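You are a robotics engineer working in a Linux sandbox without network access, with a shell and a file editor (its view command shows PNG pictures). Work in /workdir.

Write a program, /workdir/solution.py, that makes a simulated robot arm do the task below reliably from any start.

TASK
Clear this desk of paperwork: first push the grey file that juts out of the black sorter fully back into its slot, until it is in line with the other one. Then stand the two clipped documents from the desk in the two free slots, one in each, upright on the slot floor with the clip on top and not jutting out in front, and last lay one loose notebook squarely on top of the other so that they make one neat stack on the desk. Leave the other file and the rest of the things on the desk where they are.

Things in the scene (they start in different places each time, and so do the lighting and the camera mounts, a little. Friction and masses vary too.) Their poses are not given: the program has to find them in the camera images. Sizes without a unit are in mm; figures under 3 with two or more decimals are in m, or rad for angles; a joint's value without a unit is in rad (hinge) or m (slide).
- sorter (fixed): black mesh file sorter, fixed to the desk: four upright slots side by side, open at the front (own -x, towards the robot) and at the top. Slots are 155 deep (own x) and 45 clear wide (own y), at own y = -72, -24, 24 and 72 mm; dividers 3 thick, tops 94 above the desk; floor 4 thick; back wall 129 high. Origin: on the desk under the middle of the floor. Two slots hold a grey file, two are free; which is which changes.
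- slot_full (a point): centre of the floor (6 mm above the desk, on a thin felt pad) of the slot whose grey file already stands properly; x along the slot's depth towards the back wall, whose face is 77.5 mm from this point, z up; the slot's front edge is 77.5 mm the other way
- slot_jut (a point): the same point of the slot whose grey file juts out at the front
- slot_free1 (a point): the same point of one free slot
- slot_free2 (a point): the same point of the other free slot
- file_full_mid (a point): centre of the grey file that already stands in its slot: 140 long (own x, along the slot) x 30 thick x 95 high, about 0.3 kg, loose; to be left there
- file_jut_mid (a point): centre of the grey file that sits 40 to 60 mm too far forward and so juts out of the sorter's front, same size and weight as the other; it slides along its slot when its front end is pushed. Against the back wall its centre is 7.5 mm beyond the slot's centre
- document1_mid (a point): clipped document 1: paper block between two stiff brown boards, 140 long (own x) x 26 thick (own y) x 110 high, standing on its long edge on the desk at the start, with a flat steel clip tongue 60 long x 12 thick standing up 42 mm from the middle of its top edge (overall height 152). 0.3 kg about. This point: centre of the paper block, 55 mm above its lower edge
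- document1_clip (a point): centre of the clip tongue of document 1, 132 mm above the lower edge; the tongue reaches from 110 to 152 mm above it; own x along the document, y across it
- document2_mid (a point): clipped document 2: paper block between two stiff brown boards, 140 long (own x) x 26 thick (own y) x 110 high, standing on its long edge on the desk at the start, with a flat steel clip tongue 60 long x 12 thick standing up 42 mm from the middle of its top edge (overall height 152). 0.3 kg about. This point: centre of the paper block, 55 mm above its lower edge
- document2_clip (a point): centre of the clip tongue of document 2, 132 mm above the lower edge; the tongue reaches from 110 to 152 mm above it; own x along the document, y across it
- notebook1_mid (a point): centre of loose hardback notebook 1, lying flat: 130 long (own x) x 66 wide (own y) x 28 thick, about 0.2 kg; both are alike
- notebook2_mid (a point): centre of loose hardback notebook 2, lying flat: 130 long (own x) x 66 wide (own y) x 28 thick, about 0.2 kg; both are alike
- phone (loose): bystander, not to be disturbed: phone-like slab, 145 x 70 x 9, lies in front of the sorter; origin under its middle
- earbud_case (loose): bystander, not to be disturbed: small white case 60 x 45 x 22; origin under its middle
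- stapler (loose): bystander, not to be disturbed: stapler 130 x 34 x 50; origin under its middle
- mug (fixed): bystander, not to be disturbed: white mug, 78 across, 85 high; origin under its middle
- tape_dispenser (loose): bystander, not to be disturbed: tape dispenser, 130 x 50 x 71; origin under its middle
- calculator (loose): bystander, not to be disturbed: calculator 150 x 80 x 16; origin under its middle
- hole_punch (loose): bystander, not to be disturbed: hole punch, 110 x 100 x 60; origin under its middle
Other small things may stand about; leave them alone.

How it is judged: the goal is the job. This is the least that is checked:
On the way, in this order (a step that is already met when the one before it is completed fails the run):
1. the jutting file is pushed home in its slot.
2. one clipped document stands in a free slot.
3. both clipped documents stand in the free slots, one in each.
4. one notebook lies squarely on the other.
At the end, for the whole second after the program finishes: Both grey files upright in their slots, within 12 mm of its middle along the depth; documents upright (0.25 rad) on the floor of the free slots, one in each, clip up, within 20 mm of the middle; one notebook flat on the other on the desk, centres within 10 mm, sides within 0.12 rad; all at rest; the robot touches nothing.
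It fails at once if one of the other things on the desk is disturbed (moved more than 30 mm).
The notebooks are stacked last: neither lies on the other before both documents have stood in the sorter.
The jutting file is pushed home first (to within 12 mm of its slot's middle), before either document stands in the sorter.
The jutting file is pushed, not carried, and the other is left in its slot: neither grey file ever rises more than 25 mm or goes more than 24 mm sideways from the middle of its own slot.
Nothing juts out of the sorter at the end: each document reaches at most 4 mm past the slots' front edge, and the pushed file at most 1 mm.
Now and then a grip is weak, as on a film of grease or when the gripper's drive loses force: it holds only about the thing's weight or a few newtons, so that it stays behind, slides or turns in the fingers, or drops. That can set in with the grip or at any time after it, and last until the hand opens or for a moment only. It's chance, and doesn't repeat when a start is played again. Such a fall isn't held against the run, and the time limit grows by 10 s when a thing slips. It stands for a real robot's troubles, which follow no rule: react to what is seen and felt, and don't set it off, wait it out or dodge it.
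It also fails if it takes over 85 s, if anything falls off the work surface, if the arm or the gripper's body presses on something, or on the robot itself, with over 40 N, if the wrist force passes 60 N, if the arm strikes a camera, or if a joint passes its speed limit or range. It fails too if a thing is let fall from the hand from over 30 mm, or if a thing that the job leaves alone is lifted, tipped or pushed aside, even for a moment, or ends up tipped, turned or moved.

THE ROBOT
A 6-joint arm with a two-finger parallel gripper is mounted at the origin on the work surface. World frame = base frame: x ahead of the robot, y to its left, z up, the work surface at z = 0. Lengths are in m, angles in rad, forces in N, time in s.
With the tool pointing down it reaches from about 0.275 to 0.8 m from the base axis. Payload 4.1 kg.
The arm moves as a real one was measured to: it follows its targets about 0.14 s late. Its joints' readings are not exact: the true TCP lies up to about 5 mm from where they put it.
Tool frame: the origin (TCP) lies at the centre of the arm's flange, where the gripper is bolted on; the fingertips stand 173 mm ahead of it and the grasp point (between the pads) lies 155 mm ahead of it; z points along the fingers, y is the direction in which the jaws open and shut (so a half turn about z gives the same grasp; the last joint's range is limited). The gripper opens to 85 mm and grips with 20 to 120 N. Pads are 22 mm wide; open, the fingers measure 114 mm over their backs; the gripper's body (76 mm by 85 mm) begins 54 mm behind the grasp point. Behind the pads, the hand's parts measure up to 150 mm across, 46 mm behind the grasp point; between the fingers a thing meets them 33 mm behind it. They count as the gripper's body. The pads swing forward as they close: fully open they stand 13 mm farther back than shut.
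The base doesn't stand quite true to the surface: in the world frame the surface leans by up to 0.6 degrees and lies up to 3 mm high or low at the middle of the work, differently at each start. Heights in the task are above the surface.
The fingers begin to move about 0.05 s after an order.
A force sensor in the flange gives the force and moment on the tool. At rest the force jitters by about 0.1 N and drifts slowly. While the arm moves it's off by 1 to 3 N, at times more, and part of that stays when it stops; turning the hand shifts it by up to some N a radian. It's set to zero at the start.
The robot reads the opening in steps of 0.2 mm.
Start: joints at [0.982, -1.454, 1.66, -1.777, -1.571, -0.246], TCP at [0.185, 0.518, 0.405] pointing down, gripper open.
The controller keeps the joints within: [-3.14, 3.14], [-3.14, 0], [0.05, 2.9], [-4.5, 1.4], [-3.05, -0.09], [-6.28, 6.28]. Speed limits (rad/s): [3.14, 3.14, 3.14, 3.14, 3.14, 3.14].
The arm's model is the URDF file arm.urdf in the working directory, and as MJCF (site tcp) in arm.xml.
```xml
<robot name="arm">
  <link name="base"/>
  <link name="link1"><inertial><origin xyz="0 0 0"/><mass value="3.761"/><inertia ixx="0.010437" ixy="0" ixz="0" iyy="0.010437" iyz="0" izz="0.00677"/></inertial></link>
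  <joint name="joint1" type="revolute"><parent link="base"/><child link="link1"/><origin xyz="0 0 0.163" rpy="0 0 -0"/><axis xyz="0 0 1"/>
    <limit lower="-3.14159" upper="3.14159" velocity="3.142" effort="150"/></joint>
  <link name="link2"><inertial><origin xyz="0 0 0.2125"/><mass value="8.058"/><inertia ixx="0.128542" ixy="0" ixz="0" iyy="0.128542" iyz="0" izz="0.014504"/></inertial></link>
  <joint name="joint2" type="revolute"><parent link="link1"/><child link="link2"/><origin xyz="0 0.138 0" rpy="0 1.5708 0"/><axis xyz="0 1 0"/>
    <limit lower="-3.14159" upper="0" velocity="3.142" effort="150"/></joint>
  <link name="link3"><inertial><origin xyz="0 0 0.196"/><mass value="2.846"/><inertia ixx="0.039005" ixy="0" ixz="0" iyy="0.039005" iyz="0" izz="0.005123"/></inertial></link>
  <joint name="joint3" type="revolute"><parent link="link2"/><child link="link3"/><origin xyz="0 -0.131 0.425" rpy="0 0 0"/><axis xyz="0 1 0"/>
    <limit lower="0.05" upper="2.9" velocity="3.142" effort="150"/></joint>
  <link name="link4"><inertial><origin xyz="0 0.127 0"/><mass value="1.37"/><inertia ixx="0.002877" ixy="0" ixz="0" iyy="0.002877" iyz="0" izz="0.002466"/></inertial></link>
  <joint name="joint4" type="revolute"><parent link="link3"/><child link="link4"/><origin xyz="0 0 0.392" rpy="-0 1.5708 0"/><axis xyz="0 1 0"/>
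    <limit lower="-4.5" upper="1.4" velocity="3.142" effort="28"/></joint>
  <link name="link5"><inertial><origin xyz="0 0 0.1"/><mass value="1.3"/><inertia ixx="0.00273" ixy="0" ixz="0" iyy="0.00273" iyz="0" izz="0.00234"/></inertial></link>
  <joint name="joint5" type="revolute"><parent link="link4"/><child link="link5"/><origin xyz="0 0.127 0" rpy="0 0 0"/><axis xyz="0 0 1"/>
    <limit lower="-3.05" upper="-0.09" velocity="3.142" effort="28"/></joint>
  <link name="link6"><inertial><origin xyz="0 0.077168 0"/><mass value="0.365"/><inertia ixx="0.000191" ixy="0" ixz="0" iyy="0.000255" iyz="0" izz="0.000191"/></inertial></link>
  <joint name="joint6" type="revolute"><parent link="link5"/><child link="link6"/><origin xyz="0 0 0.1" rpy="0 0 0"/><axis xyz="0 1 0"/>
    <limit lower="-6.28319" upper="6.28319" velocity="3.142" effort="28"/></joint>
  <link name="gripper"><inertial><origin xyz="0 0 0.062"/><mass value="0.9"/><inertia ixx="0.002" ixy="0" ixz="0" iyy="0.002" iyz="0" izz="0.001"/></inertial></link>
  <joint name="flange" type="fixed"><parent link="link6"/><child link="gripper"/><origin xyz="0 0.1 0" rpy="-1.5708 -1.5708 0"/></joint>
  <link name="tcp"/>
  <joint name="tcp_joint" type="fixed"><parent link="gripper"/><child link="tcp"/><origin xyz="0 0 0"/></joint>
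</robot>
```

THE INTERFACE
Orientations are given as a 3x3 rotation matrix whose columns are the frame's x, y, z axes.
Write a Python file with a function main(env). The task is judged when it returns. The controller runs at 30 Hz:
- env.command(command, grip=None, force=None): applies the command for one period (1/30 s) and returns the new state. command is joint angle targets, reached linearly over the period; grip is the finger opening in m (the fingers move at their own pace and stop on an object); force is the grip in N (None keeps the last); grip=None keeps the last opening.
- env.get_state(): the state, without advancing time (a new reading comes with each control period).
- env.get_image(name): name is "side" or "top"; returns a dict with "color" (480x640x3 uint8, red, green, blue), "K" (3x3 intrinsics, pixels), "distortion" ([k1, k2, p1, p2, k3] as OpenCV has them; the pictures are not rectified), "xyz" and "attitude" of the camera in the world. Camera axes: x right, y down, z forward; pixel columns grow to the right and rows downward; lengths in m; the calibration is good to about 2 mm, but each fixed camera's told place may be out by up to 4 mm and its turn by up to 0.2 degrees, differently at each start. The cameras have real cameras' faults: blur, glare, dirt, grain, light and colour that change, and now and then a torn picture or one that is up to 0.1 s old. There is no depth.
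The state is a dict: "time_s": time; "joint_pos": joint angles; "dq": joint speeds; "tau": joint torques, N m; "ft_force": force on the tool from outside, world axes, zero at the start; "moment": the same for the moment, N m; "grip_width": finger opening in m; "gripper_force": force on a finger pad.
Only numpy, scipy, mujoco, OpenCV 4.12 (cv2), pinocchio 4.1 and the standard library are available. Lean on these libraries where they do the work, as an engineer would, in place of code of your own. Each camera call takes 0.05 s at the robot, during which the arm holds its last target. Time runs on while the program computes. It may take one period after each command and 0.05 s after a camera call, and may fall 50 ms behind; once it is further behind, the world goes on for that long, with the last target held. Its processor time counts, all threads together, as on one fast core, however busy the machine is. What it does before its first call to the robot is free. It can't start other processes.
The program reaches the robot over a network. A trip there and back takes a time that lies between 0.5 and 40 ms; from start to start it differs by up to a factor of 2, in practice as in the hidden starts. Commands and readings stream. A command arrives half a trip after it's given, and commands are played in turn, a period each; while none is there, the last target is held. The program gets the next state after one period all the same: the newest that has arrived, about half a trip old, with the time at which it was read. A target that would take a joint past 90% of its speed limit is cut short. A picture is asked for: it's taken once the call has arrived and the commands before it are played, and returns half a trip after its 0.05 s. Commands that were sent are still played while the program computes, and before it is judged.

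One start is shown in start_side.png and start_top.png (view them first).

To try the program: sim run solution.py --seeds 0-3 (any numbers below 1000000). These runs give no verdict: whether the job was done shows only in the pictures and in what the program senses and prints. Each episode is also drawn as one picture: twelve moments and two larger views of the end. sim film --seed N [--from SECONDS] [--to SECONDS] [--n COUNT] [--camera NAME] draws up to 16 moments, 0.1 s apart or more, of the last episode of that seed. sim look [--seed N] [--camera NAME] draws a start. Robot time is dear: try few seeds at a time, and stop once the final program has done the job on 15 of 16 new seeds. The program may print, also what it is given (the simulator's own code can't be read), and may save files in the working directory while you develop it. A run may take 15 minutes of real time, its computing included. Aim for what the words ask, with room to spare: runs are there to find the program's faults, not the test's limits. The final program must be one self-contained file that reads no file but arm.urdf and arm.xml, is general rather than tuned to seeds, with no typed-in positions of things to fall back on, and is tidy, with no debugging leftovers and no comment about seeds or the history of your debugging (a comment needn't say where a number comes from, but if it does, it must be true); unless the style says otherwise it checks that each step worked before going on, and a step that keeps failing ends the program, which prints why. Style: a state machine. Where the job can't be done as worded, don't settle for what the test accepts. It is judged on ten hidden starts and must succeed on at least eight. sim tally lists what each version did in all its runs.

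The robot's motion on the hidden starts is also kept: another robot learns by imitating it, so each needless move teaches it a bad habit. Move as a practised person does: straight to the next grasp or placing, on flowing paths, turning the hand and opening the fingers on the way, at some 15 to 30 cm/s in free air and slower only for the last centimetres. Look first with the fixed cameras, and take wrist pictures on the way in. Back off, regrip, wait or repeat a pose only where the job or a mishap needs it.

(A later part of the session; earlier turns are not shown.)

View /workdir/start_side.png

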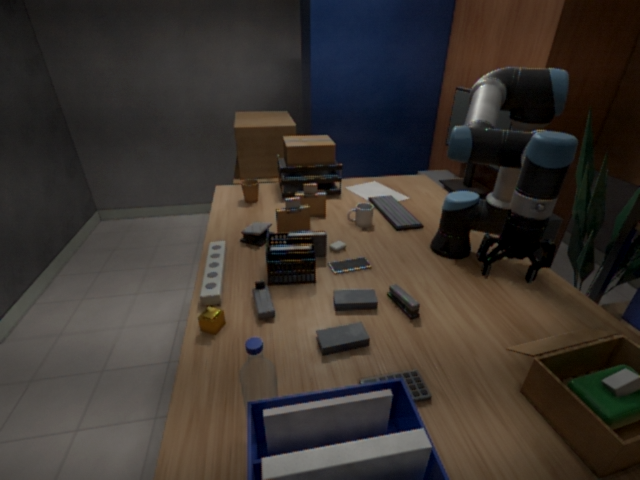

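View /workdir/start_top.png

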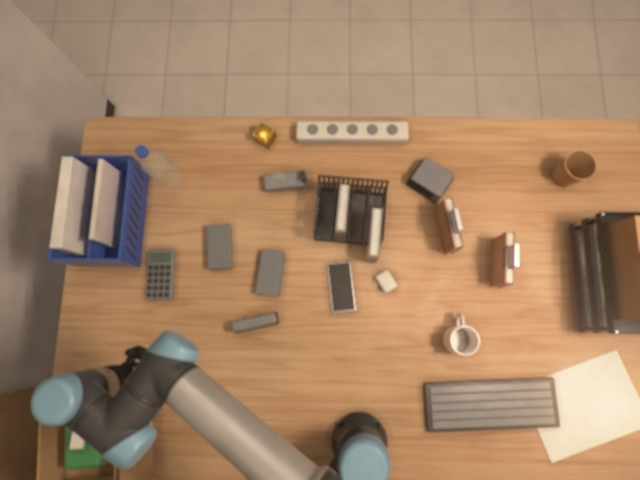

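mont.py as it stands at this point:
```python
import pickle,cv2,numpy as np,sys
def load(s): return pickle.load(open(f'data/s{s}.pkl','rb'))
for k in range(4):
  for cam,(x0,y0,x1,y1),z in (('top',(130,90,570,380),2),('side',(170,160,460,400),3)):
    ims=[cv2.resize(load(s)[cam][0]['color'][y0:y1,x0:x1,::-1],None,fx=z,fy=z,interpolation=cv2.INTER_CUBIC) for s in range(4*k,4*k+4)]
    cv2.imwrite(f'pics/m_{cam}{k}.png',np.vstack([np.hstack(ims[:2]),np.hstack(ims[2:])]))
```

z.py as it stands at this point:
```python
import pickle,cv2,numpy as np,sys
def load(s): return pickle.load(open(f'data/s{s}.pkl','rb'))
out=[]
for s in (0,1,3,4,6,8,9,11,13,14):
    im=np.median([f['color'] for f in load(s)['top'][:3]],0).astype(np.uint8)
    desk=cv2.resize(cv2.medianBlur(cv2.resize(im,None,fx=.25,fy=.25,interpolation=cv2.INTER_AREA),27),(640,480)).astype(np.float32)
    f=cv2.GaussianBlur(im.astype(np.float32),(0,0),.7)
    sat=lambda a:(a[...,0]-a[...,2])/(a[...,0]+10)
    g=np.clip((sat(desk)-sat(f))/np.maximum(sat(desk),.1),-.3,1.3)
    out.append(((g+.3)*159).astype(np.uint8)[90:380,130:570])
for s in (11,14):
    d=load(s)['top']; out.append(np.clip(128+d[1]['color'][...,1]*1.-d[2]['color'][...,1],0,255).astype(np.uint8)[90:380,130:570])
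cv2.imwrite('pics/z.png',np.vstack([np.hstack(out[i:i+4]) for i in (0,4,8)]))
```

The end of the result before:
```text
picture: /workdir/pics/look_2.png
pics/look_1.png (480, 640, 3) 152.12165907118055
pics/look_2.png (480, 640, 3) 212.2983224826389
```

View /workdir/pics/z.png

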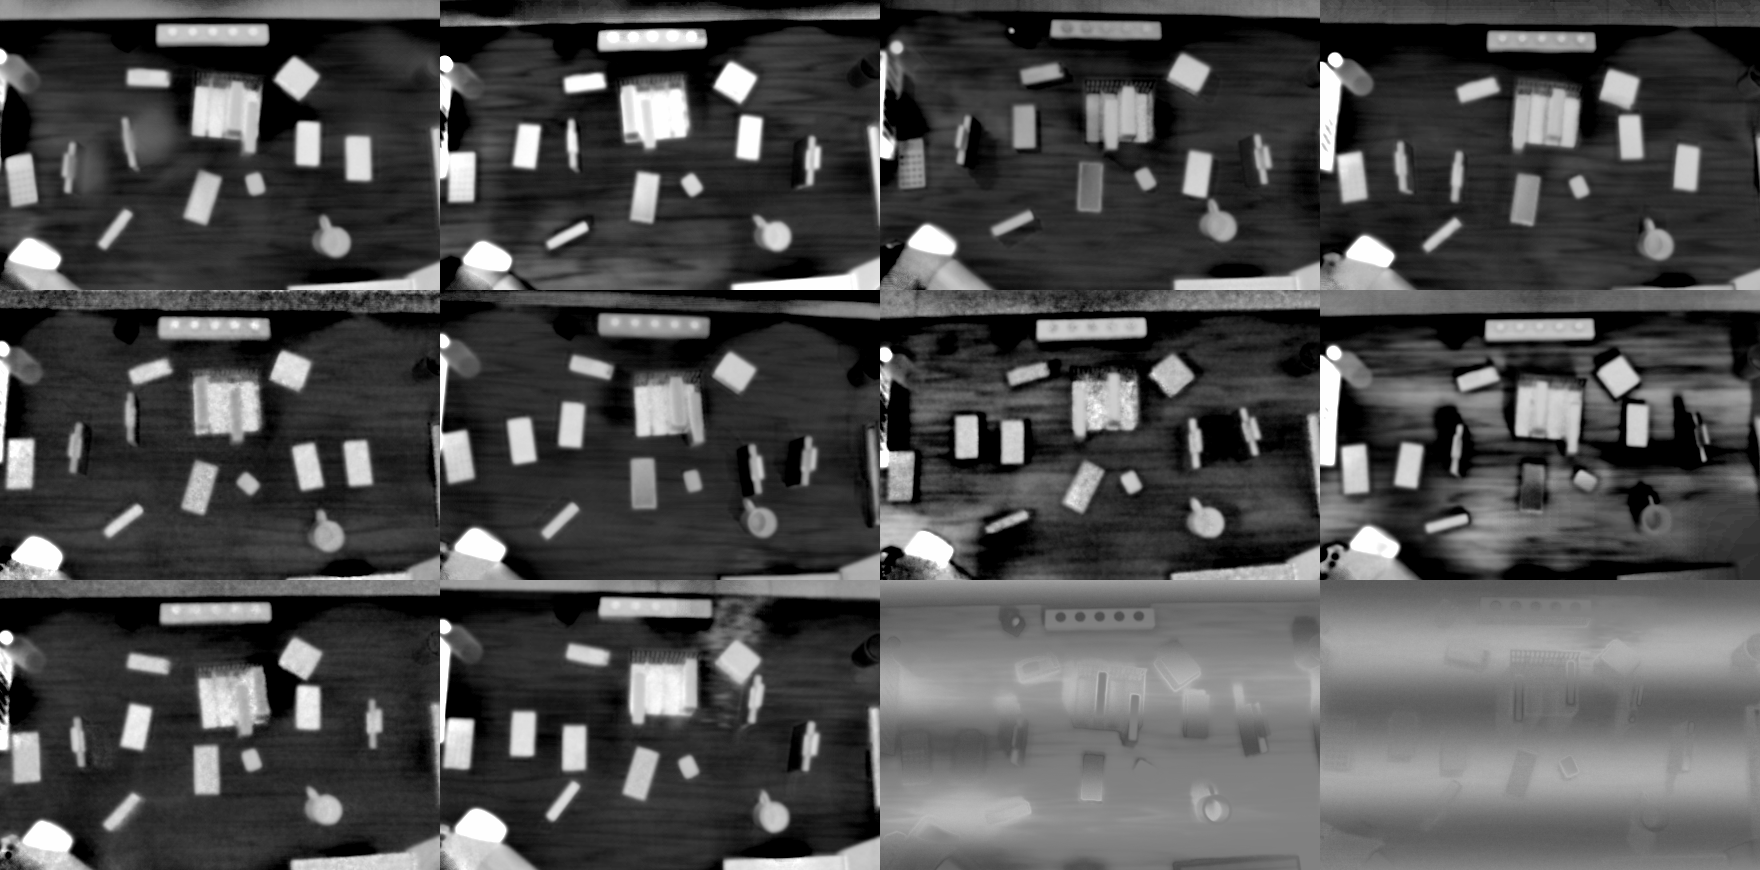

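```bash
cd /workdir; cat > vis.py <<'E'
import itertools
from dataclasses import dataclass

import cv2
import mujoco
import numpy as np
from scipy.ndimage import gaussian_filter1d
from scipy.spatial.transform import Rotation

cv2.setNumThreads(1)

# ---------------------------------------------------------------- sizes of the things (m)

SLOT_Y = (-0.072, -0.024, 0.024, 0.072)
SLOT_HALF_DEPTH = 0.0775
SLOT_FLOOR = 0.006
DIVIDER_TOP = 0.094
BACK_WALL_TOP = 0.129
SORTER_HALF_WIDTH = 0.0975
FILE_HALF_LENGTH = 0.070
FILE_TOP = SLOT_FLOOR + 0.095
FILE_HOME = SLOT_HALF_DEPTH - FILE_HALF_LENGTH
DOC_HALF_LENGTH = 0.070
DOC_THICKNESS = 0.026
DOC_BODY_TOP = 0.110
DOC_TOP = 0.152
CLIP_HEIGHT = 0.132
CLIP_LENGTH = 0.060
CLIP_THICKNESS = 0.012
BOOK_LENGTH, BOOK_WIDTH, BOOK_THICKNESS = 0.130, 0.066, 0.028

UP = np.array([0.0, 0.0, 1.0])


def rot_z(angle):
    c, s = np.cos(angle), np.sin(angle)
    return np.array([[c, -s, 0.0], [s, c, 0.0], [0.0, 0.0, 1.0]])


def to_world(pose, points):
    """Points given in the frame of a pose (x, y, yaw) on the desk, in the world frame."""
    return np.asarray(points) @ rot_z(pose[2]).T + [pose[0], pose[1], 0.0]


def to_local(pose, point):
    """The (x, y) of a world point in the frame of a pose on the desk."""
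    return (np.asarray(point[:2]) - pose[:2]) @ rot_z(pose[2])[:2, :2]


def wrap_half_turn(angle):
    return (angle + np.pi / 2) % np.pi - np.pi / 2


# ---------------------------------------------------------------- shapes, for matching to pictures
# A shape is a list of faces (label, 4 corners), in drawing order. Faces of one label share a colour.

def box(label, xs, ys, zs, axes="xyz"):
    """Faces of a box, with corners anticlockwise seen from outside."""
    spans, faces = (xs, ys, zs), []
    for axis in map("xyz".index, axes):
        u, v = (axis + 1) % 3, (axis + 2) % 3
        for side in (0, 1):
            corners = np.empty((4, 3))
            corners[:, axis] = spans[axis][side]
            corners[:, u] = [spans[u][i] for i in (0, 1, 1, 0)]
            corners[:, v] = [spans[v][i] for i in (0, 0, 1, 1)]
            faces.append(((label, axis), corners if side else corners[::-1]))
    return faces


def span(size, centre=0.0):
    return centre - size / 2, centre + size / 2


def placed(pose, faces):
    labels, corners = zip(*faces)
    return list(zip(labels, to_world(pose, corners)))


def notebook_shape(top=BOOK_THICKNESS):
    return box("cover", span(BOOK_LENGTH), span(BOOK_WIDTH), (0, top))


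def document_shape():
    return (box("board", span(0.140), span(DOC_THICKNESS), (0, DOC_BODY_TOP))
            + box("paper", span(0.138), span(0.021), (0, DOC_BODY_TOP), "xz")
            + box("clamp", span(0.064), span(0.030), (0.098, 0.112), "yz")
            + box("tongue", span(CLIP_LENGTH), span(CLIP_THICKNESS), (0.112, DOC_TOP)))


def sorter_shape():
    depth, width = span(2 * SLOT_HALF_DEPTH), span(2 * SORTER_HALF_WIDTH)
    back = (SLOT_HALF_DEPTH, SLOT_HALF_DEPTH + 0.003)
    walls = [span(0.003, y) for y in np.linspace(-0.096, 0.096, 5)]
    faces = box("mesh", back, width, (0, BACK_WALL_TOP), "x")
    for wall in (walls[0], walls[-1]):
        faces += box("mesh", depth, wall, (0, DIVIDER_TOP), "y")
    faces += box("frame", (depth[0], back[1]), width, (0, 0.004))
    faces += box("rail", back, width, (BACK_WALL_TOP - 0.005, BACK_WALL_TOP))
    for y in SLOT_Y:
        faces += box("felt", span(0.150), span(0.042, y), (0, SLOT_FLOOR), "z")
    for wall in walls[1:-1]:
        faces += box("frame", depth, wall, (0, DIVIDER_TOP), "y")
    for wall in walls:
        faces += box("frame", depth, wall, (DIVIDER_TOP - 0.005, DIVIDER_TOP))
    return faces


def file_shape(name):
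    return (box(name, span(0.140), span(0.030), (SLOT_FLOOR, FILE_TOP))
            + box(name + " paper", span(0.136, 0.001), span(0.024), (0, FILE_TOP), "z"))


NOTEBOOK, STACK = notebook_shape(), notebook_shape(2 * BOOK_THICKNESS)
DOCUMENT, SORTER = document_shape(), sorter_shape()
FILES = file_shape("full"), file_shape("jutting")


def sorter_with_files(p):
    """p: the sorter's pose, then (x, y) in its frame of the proper file and of the jutting one."""
    return placed(p, SORTER + placed((*p[3:5], 0), FILES[0]) + placed((*p[5:7], 0), FILES[1]))


# ---------------------------------------------------------------- vision

CELL = 0.004
GRID = np.stack(np.meshgrid(np.arange(0.15, 0.95, CELL), np.arange(-0.72, 0.72, CELL), indexing="ij"), -1)


class View:
    """The median of a few pictures from one fixed camera, with its calibration."""

    def __init__(self, frames):
        self.image = np.median([f["color"] for f in frames], axis=0).astype(np.float32)
        camera = frames[0]
        self.K, self.distortion = np.asarray(camera["K"]), np.asarray(camera["distortion"])
        self.origin, self.attitude = np.asarray(camera["xyz"]), np.asarray(camera["attitude"])
        small = cv2.resize(self.image, None, fx=0.25, fy=0.25, interpolation=cv2.INTER_AREA)
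        desk = cv2.resize(cv2.medianBlur(small.astype(np.uint8), 27).astype(np.float32), self.image.shape[1::-1])
        smooth = cv2.GaussianBlur(self.image, (0, 0), 0.7)
        warmth, desk_warmth = ((a[..., 0] - a[..., 2]) / (a[..., 0] + 10) for a in (smooth, desk))
        # Greyness is 0 on wood, in light or shadow, and 1 on anything grey or white.
        self.greyness = np.clip((desk_warmth - warmth) / np.maximum(desk_warmth, 0.15), -0.5, 1.1)
        self.lightness = smooth[..., 1] / (desk[..., 1] + 1)

    def project(self, points):
        local = (np.reshape(points, (-1, 3)) - self.origin) @ self.attitude
        pixels = cv2.projectPoints(local, np.zeros(3), np.zeros(3), self.K, self.distortion)[0]
        return pixels.reshape(*np.shape(points)[:-1], 2)

    def plan(self, layer, height):
        """A picture layer resampled on GRID, in the level plane at the given height."""
        corner = np.append(GRID[0, 0], height) - self.origin
        cell_to_ray = self.attitude.T @ np.column_stack([(0, CELL, 0), (CELL, 0, 0), corner])
        maps = cv2.initUndistortRectifyMap(self.K, self.distortion, np.linalg.inv(cell_to_ray), np.eye(3),
                                           GRID.shape[1::-1], cv2.CV_32FC1)
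        return cv2.remap(layer, *maps, cv2.INTER_LINEAR, borderMode=cv2.BORDER_REPLICATE)

    def draw(self, faces, colours, window, fine=4):
        """Blurred rendering of the faces in a window (left, top, width, height) of the picture."""
        labels, corners = zip(*faces)
        corners = np.array(corners)
        normals = np.cross(corners[:, 1] - corners[:, 0], corners[:, 2] - corners[:, 1])
        facing = np.einsum("ij,ij->i", normals, self.origin - corners[:, 0]) > 0
        polygons = np.round(((self.project(corners) - window[:2] + 0.5) * fine - 0.5) * 16).astype(np.int32)
        canvas = np.zeros((window[3] * fine, window[2] * fine, 4), np.float32)
        for i in np.flatnonzero(facing):
            cv2.fillConvexPoly(canvas, polygons[i], colours.get(labels[i], (0, 0, 0, 0)), shift=4)
        return cv2.GaussianBlur(cv2.resize(canvas, tuple(window[2:]), interpolation=cv2.INTER_AREA), (0, 0), 0.9)

    def window(self, faces, margin):
        pixels = self.project([corners for _, corners in faces]).reshape(-1, 2)
        low = np.maximum(pixels.min(0) - margin, 0).astype(int)
        high = np.minimum(pixels.max(0) + margin, self.image.shape[1::-1]).astype(int)
        return np.concatenate([low, high - low])

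    def fit(self, model, start, steps, rounds=8):
        """Adjusts the parameters of model(parameters) -> faces until its rendering matches the picture.

        The colours of the faces and of the desk around them are solved for in each round. Returns the
        parameters and the share of the local colour variation that the model explains.
        """
        p, steps = np.array(start, float), np.asarray(steps)
        window = self.window(model(p), 8)
        left, top, width, height = window
        patch = self.image[top:top + height, left:left + width]
        ramps = np.dstack([np.ones((height, width)), *np.meshgrid(np.linspace(-1, 1, width), np.linspace(-1, 1, height))])
        labels = list(dict.fromkeys(label for label, _ in model(p)))
        for _ in range(rounds):
            faces = model(p)
            cover = np.dstack([self.draw(faces, dict(zip(labels[i:i + 4], np.eye(4).tolist())), window)
                               for i in range(0, len(labels), 4)])[..., :len(labels)]
            alpha = cover.sum(-1, keepdims=True)
            near = cv2.dilate((alpha > 0.5).astype(np.uint8), np.ones((9, 9), np.uint8)) > 0
            basis, seen = np.hstack([cover[near], (ramps * (1 - alpha))[near]]), patch[near]
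            weights = np.ones((len(seen), 1))
            for _ in range(3):
                normal = (basis * weights).T @ basis + 0.02 * np.eye(basis.shape[1])
                colours = np.linalg.solve(normal, (basis * weights).T @ seen)
                error = seen - basis @ colours
                # Whitening plays down the direction in colour space in which shadows and wood grain vary.
                spread = (error * weights).T @ error / weights.sum() + 6 * np.eye(3)
                whiten = np.linalg.cholesky(np.linalg.inv(spread))
                weights = 1 / (1 + np.square(error @ whiten).sum(1, keepdims=True) / 6)
            palette = {label: (*colour, 1) for label, colour in zip(labels, colours)}
            desk, root, columns = ramps[near] @ colours[-3:], np.sqrt(weights), []
            for step in np.diag(steps):
                change = (self.draw(model(p + step), palette, window) - self.draw(model(p - step), palette, window))[near] / 2
                change = change[:, :3] - change[:, 3:] * desk
                change -= basis @ np.linalg.solve(normal, (basis * weights).T @ change)
                columns.append((change @ whiten * root).ravel())
            update = np.linalg.lstsq(np.transpose(columns), (error @ whiten * root).ravel(), rcond=1e-3)[0]
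            p += np.clip(1.3 * update, -3, 3) * steps
            if np.abs(update).max() < 0.12:
                break
        return p, 1 - np.square(error).sum() / np.square(seen - seen.mean(0)).sum()

    def fit_pose(self, shape, start):
        return self.fit(lambda pose: placed(pose, shape), start, (0.001, 0.001, 0.015))


def search(plan, patches, yaws, allowed, count):
    """The best (score, pose) matches in a plan of a pattern of rectangles (xs, ys, value).

    Later rectangles cover earlier ones. The score is a correlation that discounts faint contrast.
    """
    reach = int(np.ceil(max(np.hypot(np.abs(xs).max(), np.abs(ys).max()) for xs, ys, _ in patches) / CELL))
    rows, cols = np.nonzero(allowed)
    crop = np.s_[max(rows.min() - reach, 0):rows.max() + reach, max(cols.min() - reach, 0):cols.max() + reach]
    plan, allowed, grid = plan[crop], allowed[crop], GRID[crop]
    offsets = np.moveaxis(np.mgrid[-reach:reach + 1, -reach:reach + 1], 0, -1) * CELL
    scores = []
    for yaw in yaws:
        local = offsets @ rot_z(yaw)[:2, :2]
        pattern, support = np.zeros((2, *local.shape[:2]))
        for xs, ys, value in patches:
            low, high = np.transpose([xs, ys])
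            inside = np.clip(np.minimum(local - low, high - local) / CELL + 0.5, 0, 1).prod(-1)
            pattern += inside * (value - pattern)
            support = np.maximum(support, inside)
        support /= support.sum()
        pattern -= (pattern * support).sum()
        variance = cv2.filter2D(plan * plan, -1, support) - cv2.filter2D(plan, -1, support) ** 2
        scores.append(cv2.filter2D(plan, -1, pattern * support)
                      / np.sqrt((pattern ** 2 * support).sum() * (variance + 0.005)))
    best, best_yaw, found = np.where(allowed, np.max(scores, 0), -1), np.argmax(scores, 0), []
    for _ in range(count):
        cell = np.unravel_index(best.argmax(), best.shape)
        found.append((best[cell], np.append(grid[cell], yaws[best_yaw[cell]])))
        best[np.linalg.norm(grid - grid[cell], axis=-1) < 0.07] = -1
    return found


def region(pose, xs, ys):
    """Cells of GRID within a rectangle in the frame of a pose."""
    local = (GRID - pose[:2]) @ rot_z(pose[2])[:2, :2]
    low, high = np.transpose([xs, ys])
    return ((local > low) & (local < high)).all(-1)


WORK_AREA = region(np.zeros(3), (0.36, 0.78), span(1.04))


def find_sorter(view):
    """Parameters for sorter_with_files, and the fit's quality."""
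    darkness = view.plan(1 - np.minimum(view.lightness, 1), 0.03)
    solid = cv2.morphologyEx(darkness, cv2.MORPH_CLOSE, np.ones((1, 11), np.uint8))
    pattern = [(span(0.21), span(0.25), 0), (span(0.165), span(0.20), 1)]
    _, pose = search(solid, pattern, np.linspace(-0.36, 0.36, 7), WORK_AREA, 1)[0]
    # The files' white top edges give the sorter's direction and which slots are taken.
    pattern = [(span(0.16), span(0.052), 0), (span(0.136), span(0.024), 1)]
    files = [file for _, file in search(view.plan(view.lightness, FILE_TOP), pattern, pose[2] + np.linspace(-0.16, 0.16, 9),
                                        region(pose, (-0.09, 0.04), span(0.20)), 2)]
    return pose, files
E
sed -i 's/best\[np.linalg.norm(grid - grid\[cell\], axis=-1) < 0.07\] = -1/best[region(found[-1][1], span(0.24), span(0.066))[crop]] = -1/; /^    return pose, files$/d' vis.py
cat >> vis.py <<'E'
    pose[2] = np.mean([file[2] for file in files])
    jutting, full = sorted((to_local(pose, file) for file in files), key=lambda xy: xy[0])
    shift = np.array([full[0] - FILE_HOME / 2, np.mean([y - SLOT_Y[slot_at(y)] for _, y in (full, jutting)])])
    start = [*to_world(pose, [*shift, 0])[:2], pose[2], *(full - shift), *(jutting - shift)]
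    return view.fit(sorter_with_files, start, (0.001, 0.001, 0.01, 0.001, 0.001, 0.001, 0.001))


def slot_at(y):
    return int(np.abs(np.subtract(SLOT_Y, y)).argmin())


def find_notebooks(view, allowed, yaws, count):
    pattern = [(span(0.16), span(0.096), 0), (span(BOOK_LENGTH), span(BOOK_WIDTH), 1)]
    found = search(view.plan(view.greyness, BOOK_THICKNESS - 0.008), pattern, yaws, allowed, count)
    return [(score, *view.fit_pose(NOTEBOOK, pose)) for score, pose in found]


def find_documents(view, allowed, yaws, count):
    pattern = [(span(0.17), span(0.066), 0), (span(0.138), span(0.021), 1), (span(0.064), span(0.036), 1)]
    found = search(view.plan(view.greyness, DOC_BODY_TOP), pattern, yaws, allowed, count)
    return [(score, *view.fit_pose(DOCUMENT, pose)) for score, pose in found]
E
cat > tv.py <<'E'
import os; os.environ['OMP_NUM_THREADS']=os.environ['OPENBLAS_NUM_THREADS']='1'
import pickle,time,sys
from vis import *
np.set_printoptions(precision=4,suppress=True,linewidth=200)
def overlay(v,faces,z=5,size=(60,76)):
    w=v.window(faces,0); c=w[:2]+w[2:]//2; o=c-np.array(size)//2
    im=cv2.resize(v.image[o[1]:o[1]+size[1],o[0]:o[0]+size[0],::-1].astype(np.uint8),None,fx=z,fy=z,interpolation=cv2.INTER_CUBIC)
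    for l,cs in faces:
        if np.cross(cs[1]-cs[0],cs[2]-cs[1])@(v.origin-cs[0])>0 and l[0] not in('felt','clamp'):
            cv2.polylines(im,[np.round(((v.project(cs)-o+.5)*z-.5)*16).astype(np.int32)],True,(0,200,0),1,cv2.LINE_AA,4)
    return im
if __name__=='__main__':
  rows=[]
  for s in range(16):
    d=pickle.load(open(f'data/s{s}.pkl','rb')); t=time.time()
    v=View(d['top'][:3]); t0=time.time(); p,q=find_sorter(v); t1=time.time()
    al=WORK_AREA&~region(p,(-.5,.3),span(.28)); Y=np.linspace(-.48,.48,9)
    n=find_notebooks(v,al,Y,3); t2=time.time()
    for _,b,_ in n[:2]: al&=~region(b,span(.2),span(.11))
    D=find_documents(v,al,Y,3); t3=time.time()
    print(s,p,round(q,2),np.diff([t,t0,t1,t2,t3]))
    for k in (n,D): print('   ',*[f'{a:.2f} {b} {c:.2f} |' for a,b,c in k])
    rows.append(np.hstack([overlay(v,sorter_with_files(p),4,(95,95))]+[overlay(v,placed(b,NOTEBOOK)) for _,b,_ in n[:2]]+[overlay(v,placed(b,DOCUMENT)) for _,b,_ in D[:2]]))
  cv2.imwrite('pics/z.png',np.vstack([rows[i] for i in (0,4,9,11,14)]))
E
python3 tv.py
```

View /workdir/pics/z.png

```text
0 [ 0.6505 -0.0138 -0.0999 -0.0006 -0.0236 -0.0568 -0.0703] 0.92 [0.0281 0.1465 0.0903 0.1144]
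    0.92 [ 0.5558 -0.2516 -0.0821] 0.78 | 0.91 [ 0.5112 -0.3967 -0.0488] 0.81 | 0.63 [ 0.7525 -0.2314 -0.0131] 0.12 |
    0.83 [ 0.4787  0.4118 -0.0549] 0.88 | 0.81 [0.5468 0.255  0.1923] 0.83 | 0.50 [ 0.7258 -0.2115  0.2746] 0.24 |
1 [ 0.6452  0.0323  0.0779  0.0021  0.0716 -0.0461  0.0237] 0.92 [0.0229 0.1301 0.0907 0.1101]
    0.95 [ 0.5565  0.408  -0.1225] 0.88 | 0.94 [ 0.5682 -0.2515 -0.1726] 0.83 | 0.62 [ 0.7405 -0.2225  0.1087] 0.21 |
    0.87 [0.5449 0.2613 0.0503] 0.81 | 0.85 [ 0.4835 -0.3922 -0.1505] 0.83 | 0.52 [ 0.7253 -0.1783 -0.4503] 0.32 |
2 [ 0.6341 -0.0129 -0.0797 -0.0014 -0.0247 -0.051   0.0272] 0.88 [0.021  0.1976 0.0975 0.1133]
    0.94 [ 0.5028  0.2671 -0.0413] 0.51 | 0.92 [ 0.5158 -0.4027  0.1492] 0.77 | 0.61 [ 0.7636 -0.2343  0.2859] 0.23 |
    0.89 [ 0.4703 -0.2634  0.0843] 0.76 | 0.88 [ 0.5327  0.4129 -0.0217] 0.90 | 0.55 [ 0.4913 -0.3513  0.1651] 0.56 |
3 [ 0.6197 -0.0196  0.0184 -0.0016 -0.0231 -0.0417  0.0244] 0.9 [0.0228 0.1801 0.0929 0.1089]
    0.93 [ 0.4541 -0.2523 -0.1618] 0.80 | 0.92 [0.5827 0.2555 0.0444] 0.84 | 0.62 [ 0.7591 -0.2384  0.7306] 0.35 |
    0.85 [ 0.4882 -0.4026  0.1129] 0.85 | 0.69 [ 0.5247  0.4108 -0.1067] 0.92 | 0.52 [ 0.7415 -0.1884 -0.4585] 0.27 |
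4 [ 0.6367  0.0064 -0.0877 -0.     -0.0264 -0.0422  0.0709] 0.9 [0.017  0.1532 0.0901 0.1036]
    0.95 [ 0.5846 -0.2482  0.0328] 0.69 | 0.94 [ 0.4943 -0.4099 -0.1478] 0.75 | 0.63 [ 0.7346 -0.2251  0.6242] 0.19 |
    0.90 [0.4797 0.4079 0.1319] 0.84 | 0.88 [ 0.451   0.253  -0.0594] 0.94 | 0.52 [ 0.7166 -0.1695 -0.2585] 0.60 |
5 [ 0.6527  0.0172 -0.0469  0.0017  0.0704 -0.0539 -0.0207] 0.93 [0.0194 0.1552 0.0927 0.1075]
    0.88 [ 0.5097  0.4046 -0.2092] 0.79 | 0.87 [ 0.577  -0.2638 -0.0732] 0.75 | 0.64 [ 0.5484 -0.4545  0.1665] 0.21 |
    0.87 [0.5511 0.2637 0.0751] 0.84 | 0.80 [ 0.5363 -0.4054  0.1535] 0.75 | 0.53 [ 0.7083 -0.2201 -0.3613] 0.29 |
6 [ 0.6431 -0.0119  0.0675  0.0018  0.0702 -0.0431 -0.0224] 0.9 [0.021  0.1401 0.0878 0.1056]
    0.93 [ 0.467  -0.2526  0.1903] 0.79 | 0.93 [ 0.4786 -0.4006  0.0817] 0.83 | 0.62 [ 0.7569 -0.2125  0.5015] 0.18 |
    0.89 [ 0.5055  0.3987 -0.0736] 0.84 | 0.83 [0.5913 0.2531 0.0349] 0.91 | 0.51 [ 0.7371 -0.1647 -0.2761] 0.32 |
7 [ 0.634  -0.0071  0.075  -0.0006 -0.0681 -0.06    0.0281] 0.91 [0.0176 0.1582 0.0925 0.112 ]
    0.95 [0.4738 0.2568 0.1121] 0.77 | 0.94 [ 0.4642  0.4042 -0.0686] 0.84 | 0.62 [ 0.7357 -0.2117  0.3085] 0.34 |
    0.91 [ 0.4758 -0.2485  0.1056] 0.86 | 0.87 [ 0.4888 -0.4019 -0.1765] 0.88 | 0.51 [ 0.7025 -0.1903  0.2237] 0.17 |
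8 [ 0.6317 -0.0201  0.0842  0.0018 -0.0243 -0.0465 -0.0741] 0.88 [0.0153 0.1834 0.0926 0.1156]
    0.94 [ 0.5747  0.2543 -0.0485] 0.73 | 0.94 [0.5241 0.3971 0.197 ] 0.79 | 0.62 [ 0.7533 -0.2313  0.6423] 0.46 |
    0.87 [ 0.4525 -0.2571  0.1145] 0.91 | 0.82 [ 0.4783 -0.4012 -0.1334] 0.86 | 0.52 [ 0.7359 -0.184  -0.4098] 0.17 |
9 [ 0.6523 -0.005  -0.0246 -0.0002 -0.024  -0.042   0.0723] 0.9 [0.0281 0.1823 0.0979 0.1103]
    0.95 [0.5626 0.4015 0.0243] 0.84 | 0.94 [ 0.5446  0.2658 -0.0087] 0.76 | 0.62 [ 0.7425 -0.2198 -0.1676] 0.12 |
    0.89 [ 0.5132 -0.244   0.0046] 0.77 | 0.81 [ 0.5418 -0.3996  0.1747] 0.50 | 0.50 [ 0.7104 -0.2005 -0.0182] 0.15 |
10 [ 0.6246  0.0144 -0.0625  0.0016 -0.0235 -0.0427  0.0706] 0.92 [0.0213 0.1295 0.0926 0.1151]
    0.95 [0.493  0.4084 0.0082] 0.89 | 0.92 [ 0.5241 -0.2572  0.0687] 0.77 | 0.63 [ 0.7555 -0.2316  0.0163] 0.15 |
    0.86 [0.5971 0.2583 0.1861] 0.91 | 0.83 [ 0.5014 -0.4077 -0.1528] 0.84 | 0.52 [ 0.7271 -0.2096  0.0041] 0.28 |
11 [ 0.6182  0.0011 -0.0991 -0.0009  0.0248 -0.0574 -0.072 ] 0.86 [0.015  0.1584 0.0904 0.11  ]
    0.95 [ 0.462   0.4108 -0.1329] 0.74 | 0.87 [ 0.5758 -0.2643 -0.0807] 0.85 | 0.58 [0.6162 0.1719 0.1079] 0.46 |
    0.81 [ 0.4961  0.2578 -0.1048] 0.74 | 0.56 [ 0.6299 -0.1518  0.5352] 0.51 | 0.51 [0.4417 0.5164 0.1097] 0.76 |
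12 [ 0.6503 -0.0232 -0.0715 -0.0016 -0.0271 -0.042  -0.0727] 0.88 [0.0216 0.1909 0.0955 0.1119]
    0.93 [ 0.537  -0.4006  0.0867] 0.84 | 0.92 [ 0.5354  0.4153 -0.1599] 0.43 | 0.62 [ 0.7398 -0.2324  0.5951] 0.49 |
    0.89 [ 0.5786  0.2594 -0.0089] 0.85 | 0.88 [ 0.4712 -0.2606 -0.0929] 0.89 | 0.53 [ 0.6986 -0.2282 -0.5799] 0.28 |
13 [ 0.6201 -0.0222  0.0863  0.0014 -0.072  -0.0482 -0.0217] 0.9 [0.0216 0.1895 0.0994 0.1123]
    0.94 [ 0.5417  0.2606 -0.2009] 0.75 | 0.92 [ 0.5951 -0.2477 -0.062 ] 0.61 | 0.62 [ 0.5371 -0.4415 -0.2153] 0.25 |
    0.91 [0.4885 0.4067 0.1259] 0.92 | 0.84 [ 0.531  -0.4002 -0.0585] 0.79 | 0.51 [ 0.7327 -0.1883 -0.3833] 0.32 |
14 [ 0.639   0.003  -0.0118  0.0014 -0.0754 -0.0503  0.0674] 0.92 [0.0203 0.1836 0.0924 0.11  ]
    0.95 [0.4579 0.2527 0.0249] 0.71 | 0.94 [0.4961 0.4035 0.0065] 0.75 | 0.62 [ 0.4709 -0.4463 -0.1096] 0.56 |
    0.84 [ 0.5964 -0.2499 -0.1693] 0.88 | 0.84 [ 0.4679 -0.3951 -0.1652] 0.85 | 0.51 [ 0.7038 -0.2026  0.4214] 0.38 |
15 [ 0.6483  0.0222 -0.0966  0.0001 -0.0223 -0.0427 -0.0729] 0.92 [0.0229 0.1839 0.0922 0.1087]
    0.94 [ 0.4847 -0.2448 -0.136 ] 0.83 | 0.93 [0.5624 0.265  0.0664] 0.80 | 0.63 [ 0.4943 -0.4622 -0.0258] 0.52 |
    0.91 [0.4657 0.4032 0.031 ] 0.88 | 0.82 [ 0.4838 -0.4056 -0.0611] 0.89 | 0.53 [ 0.7013 -0.1905  0.3596] 0.34 |
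```

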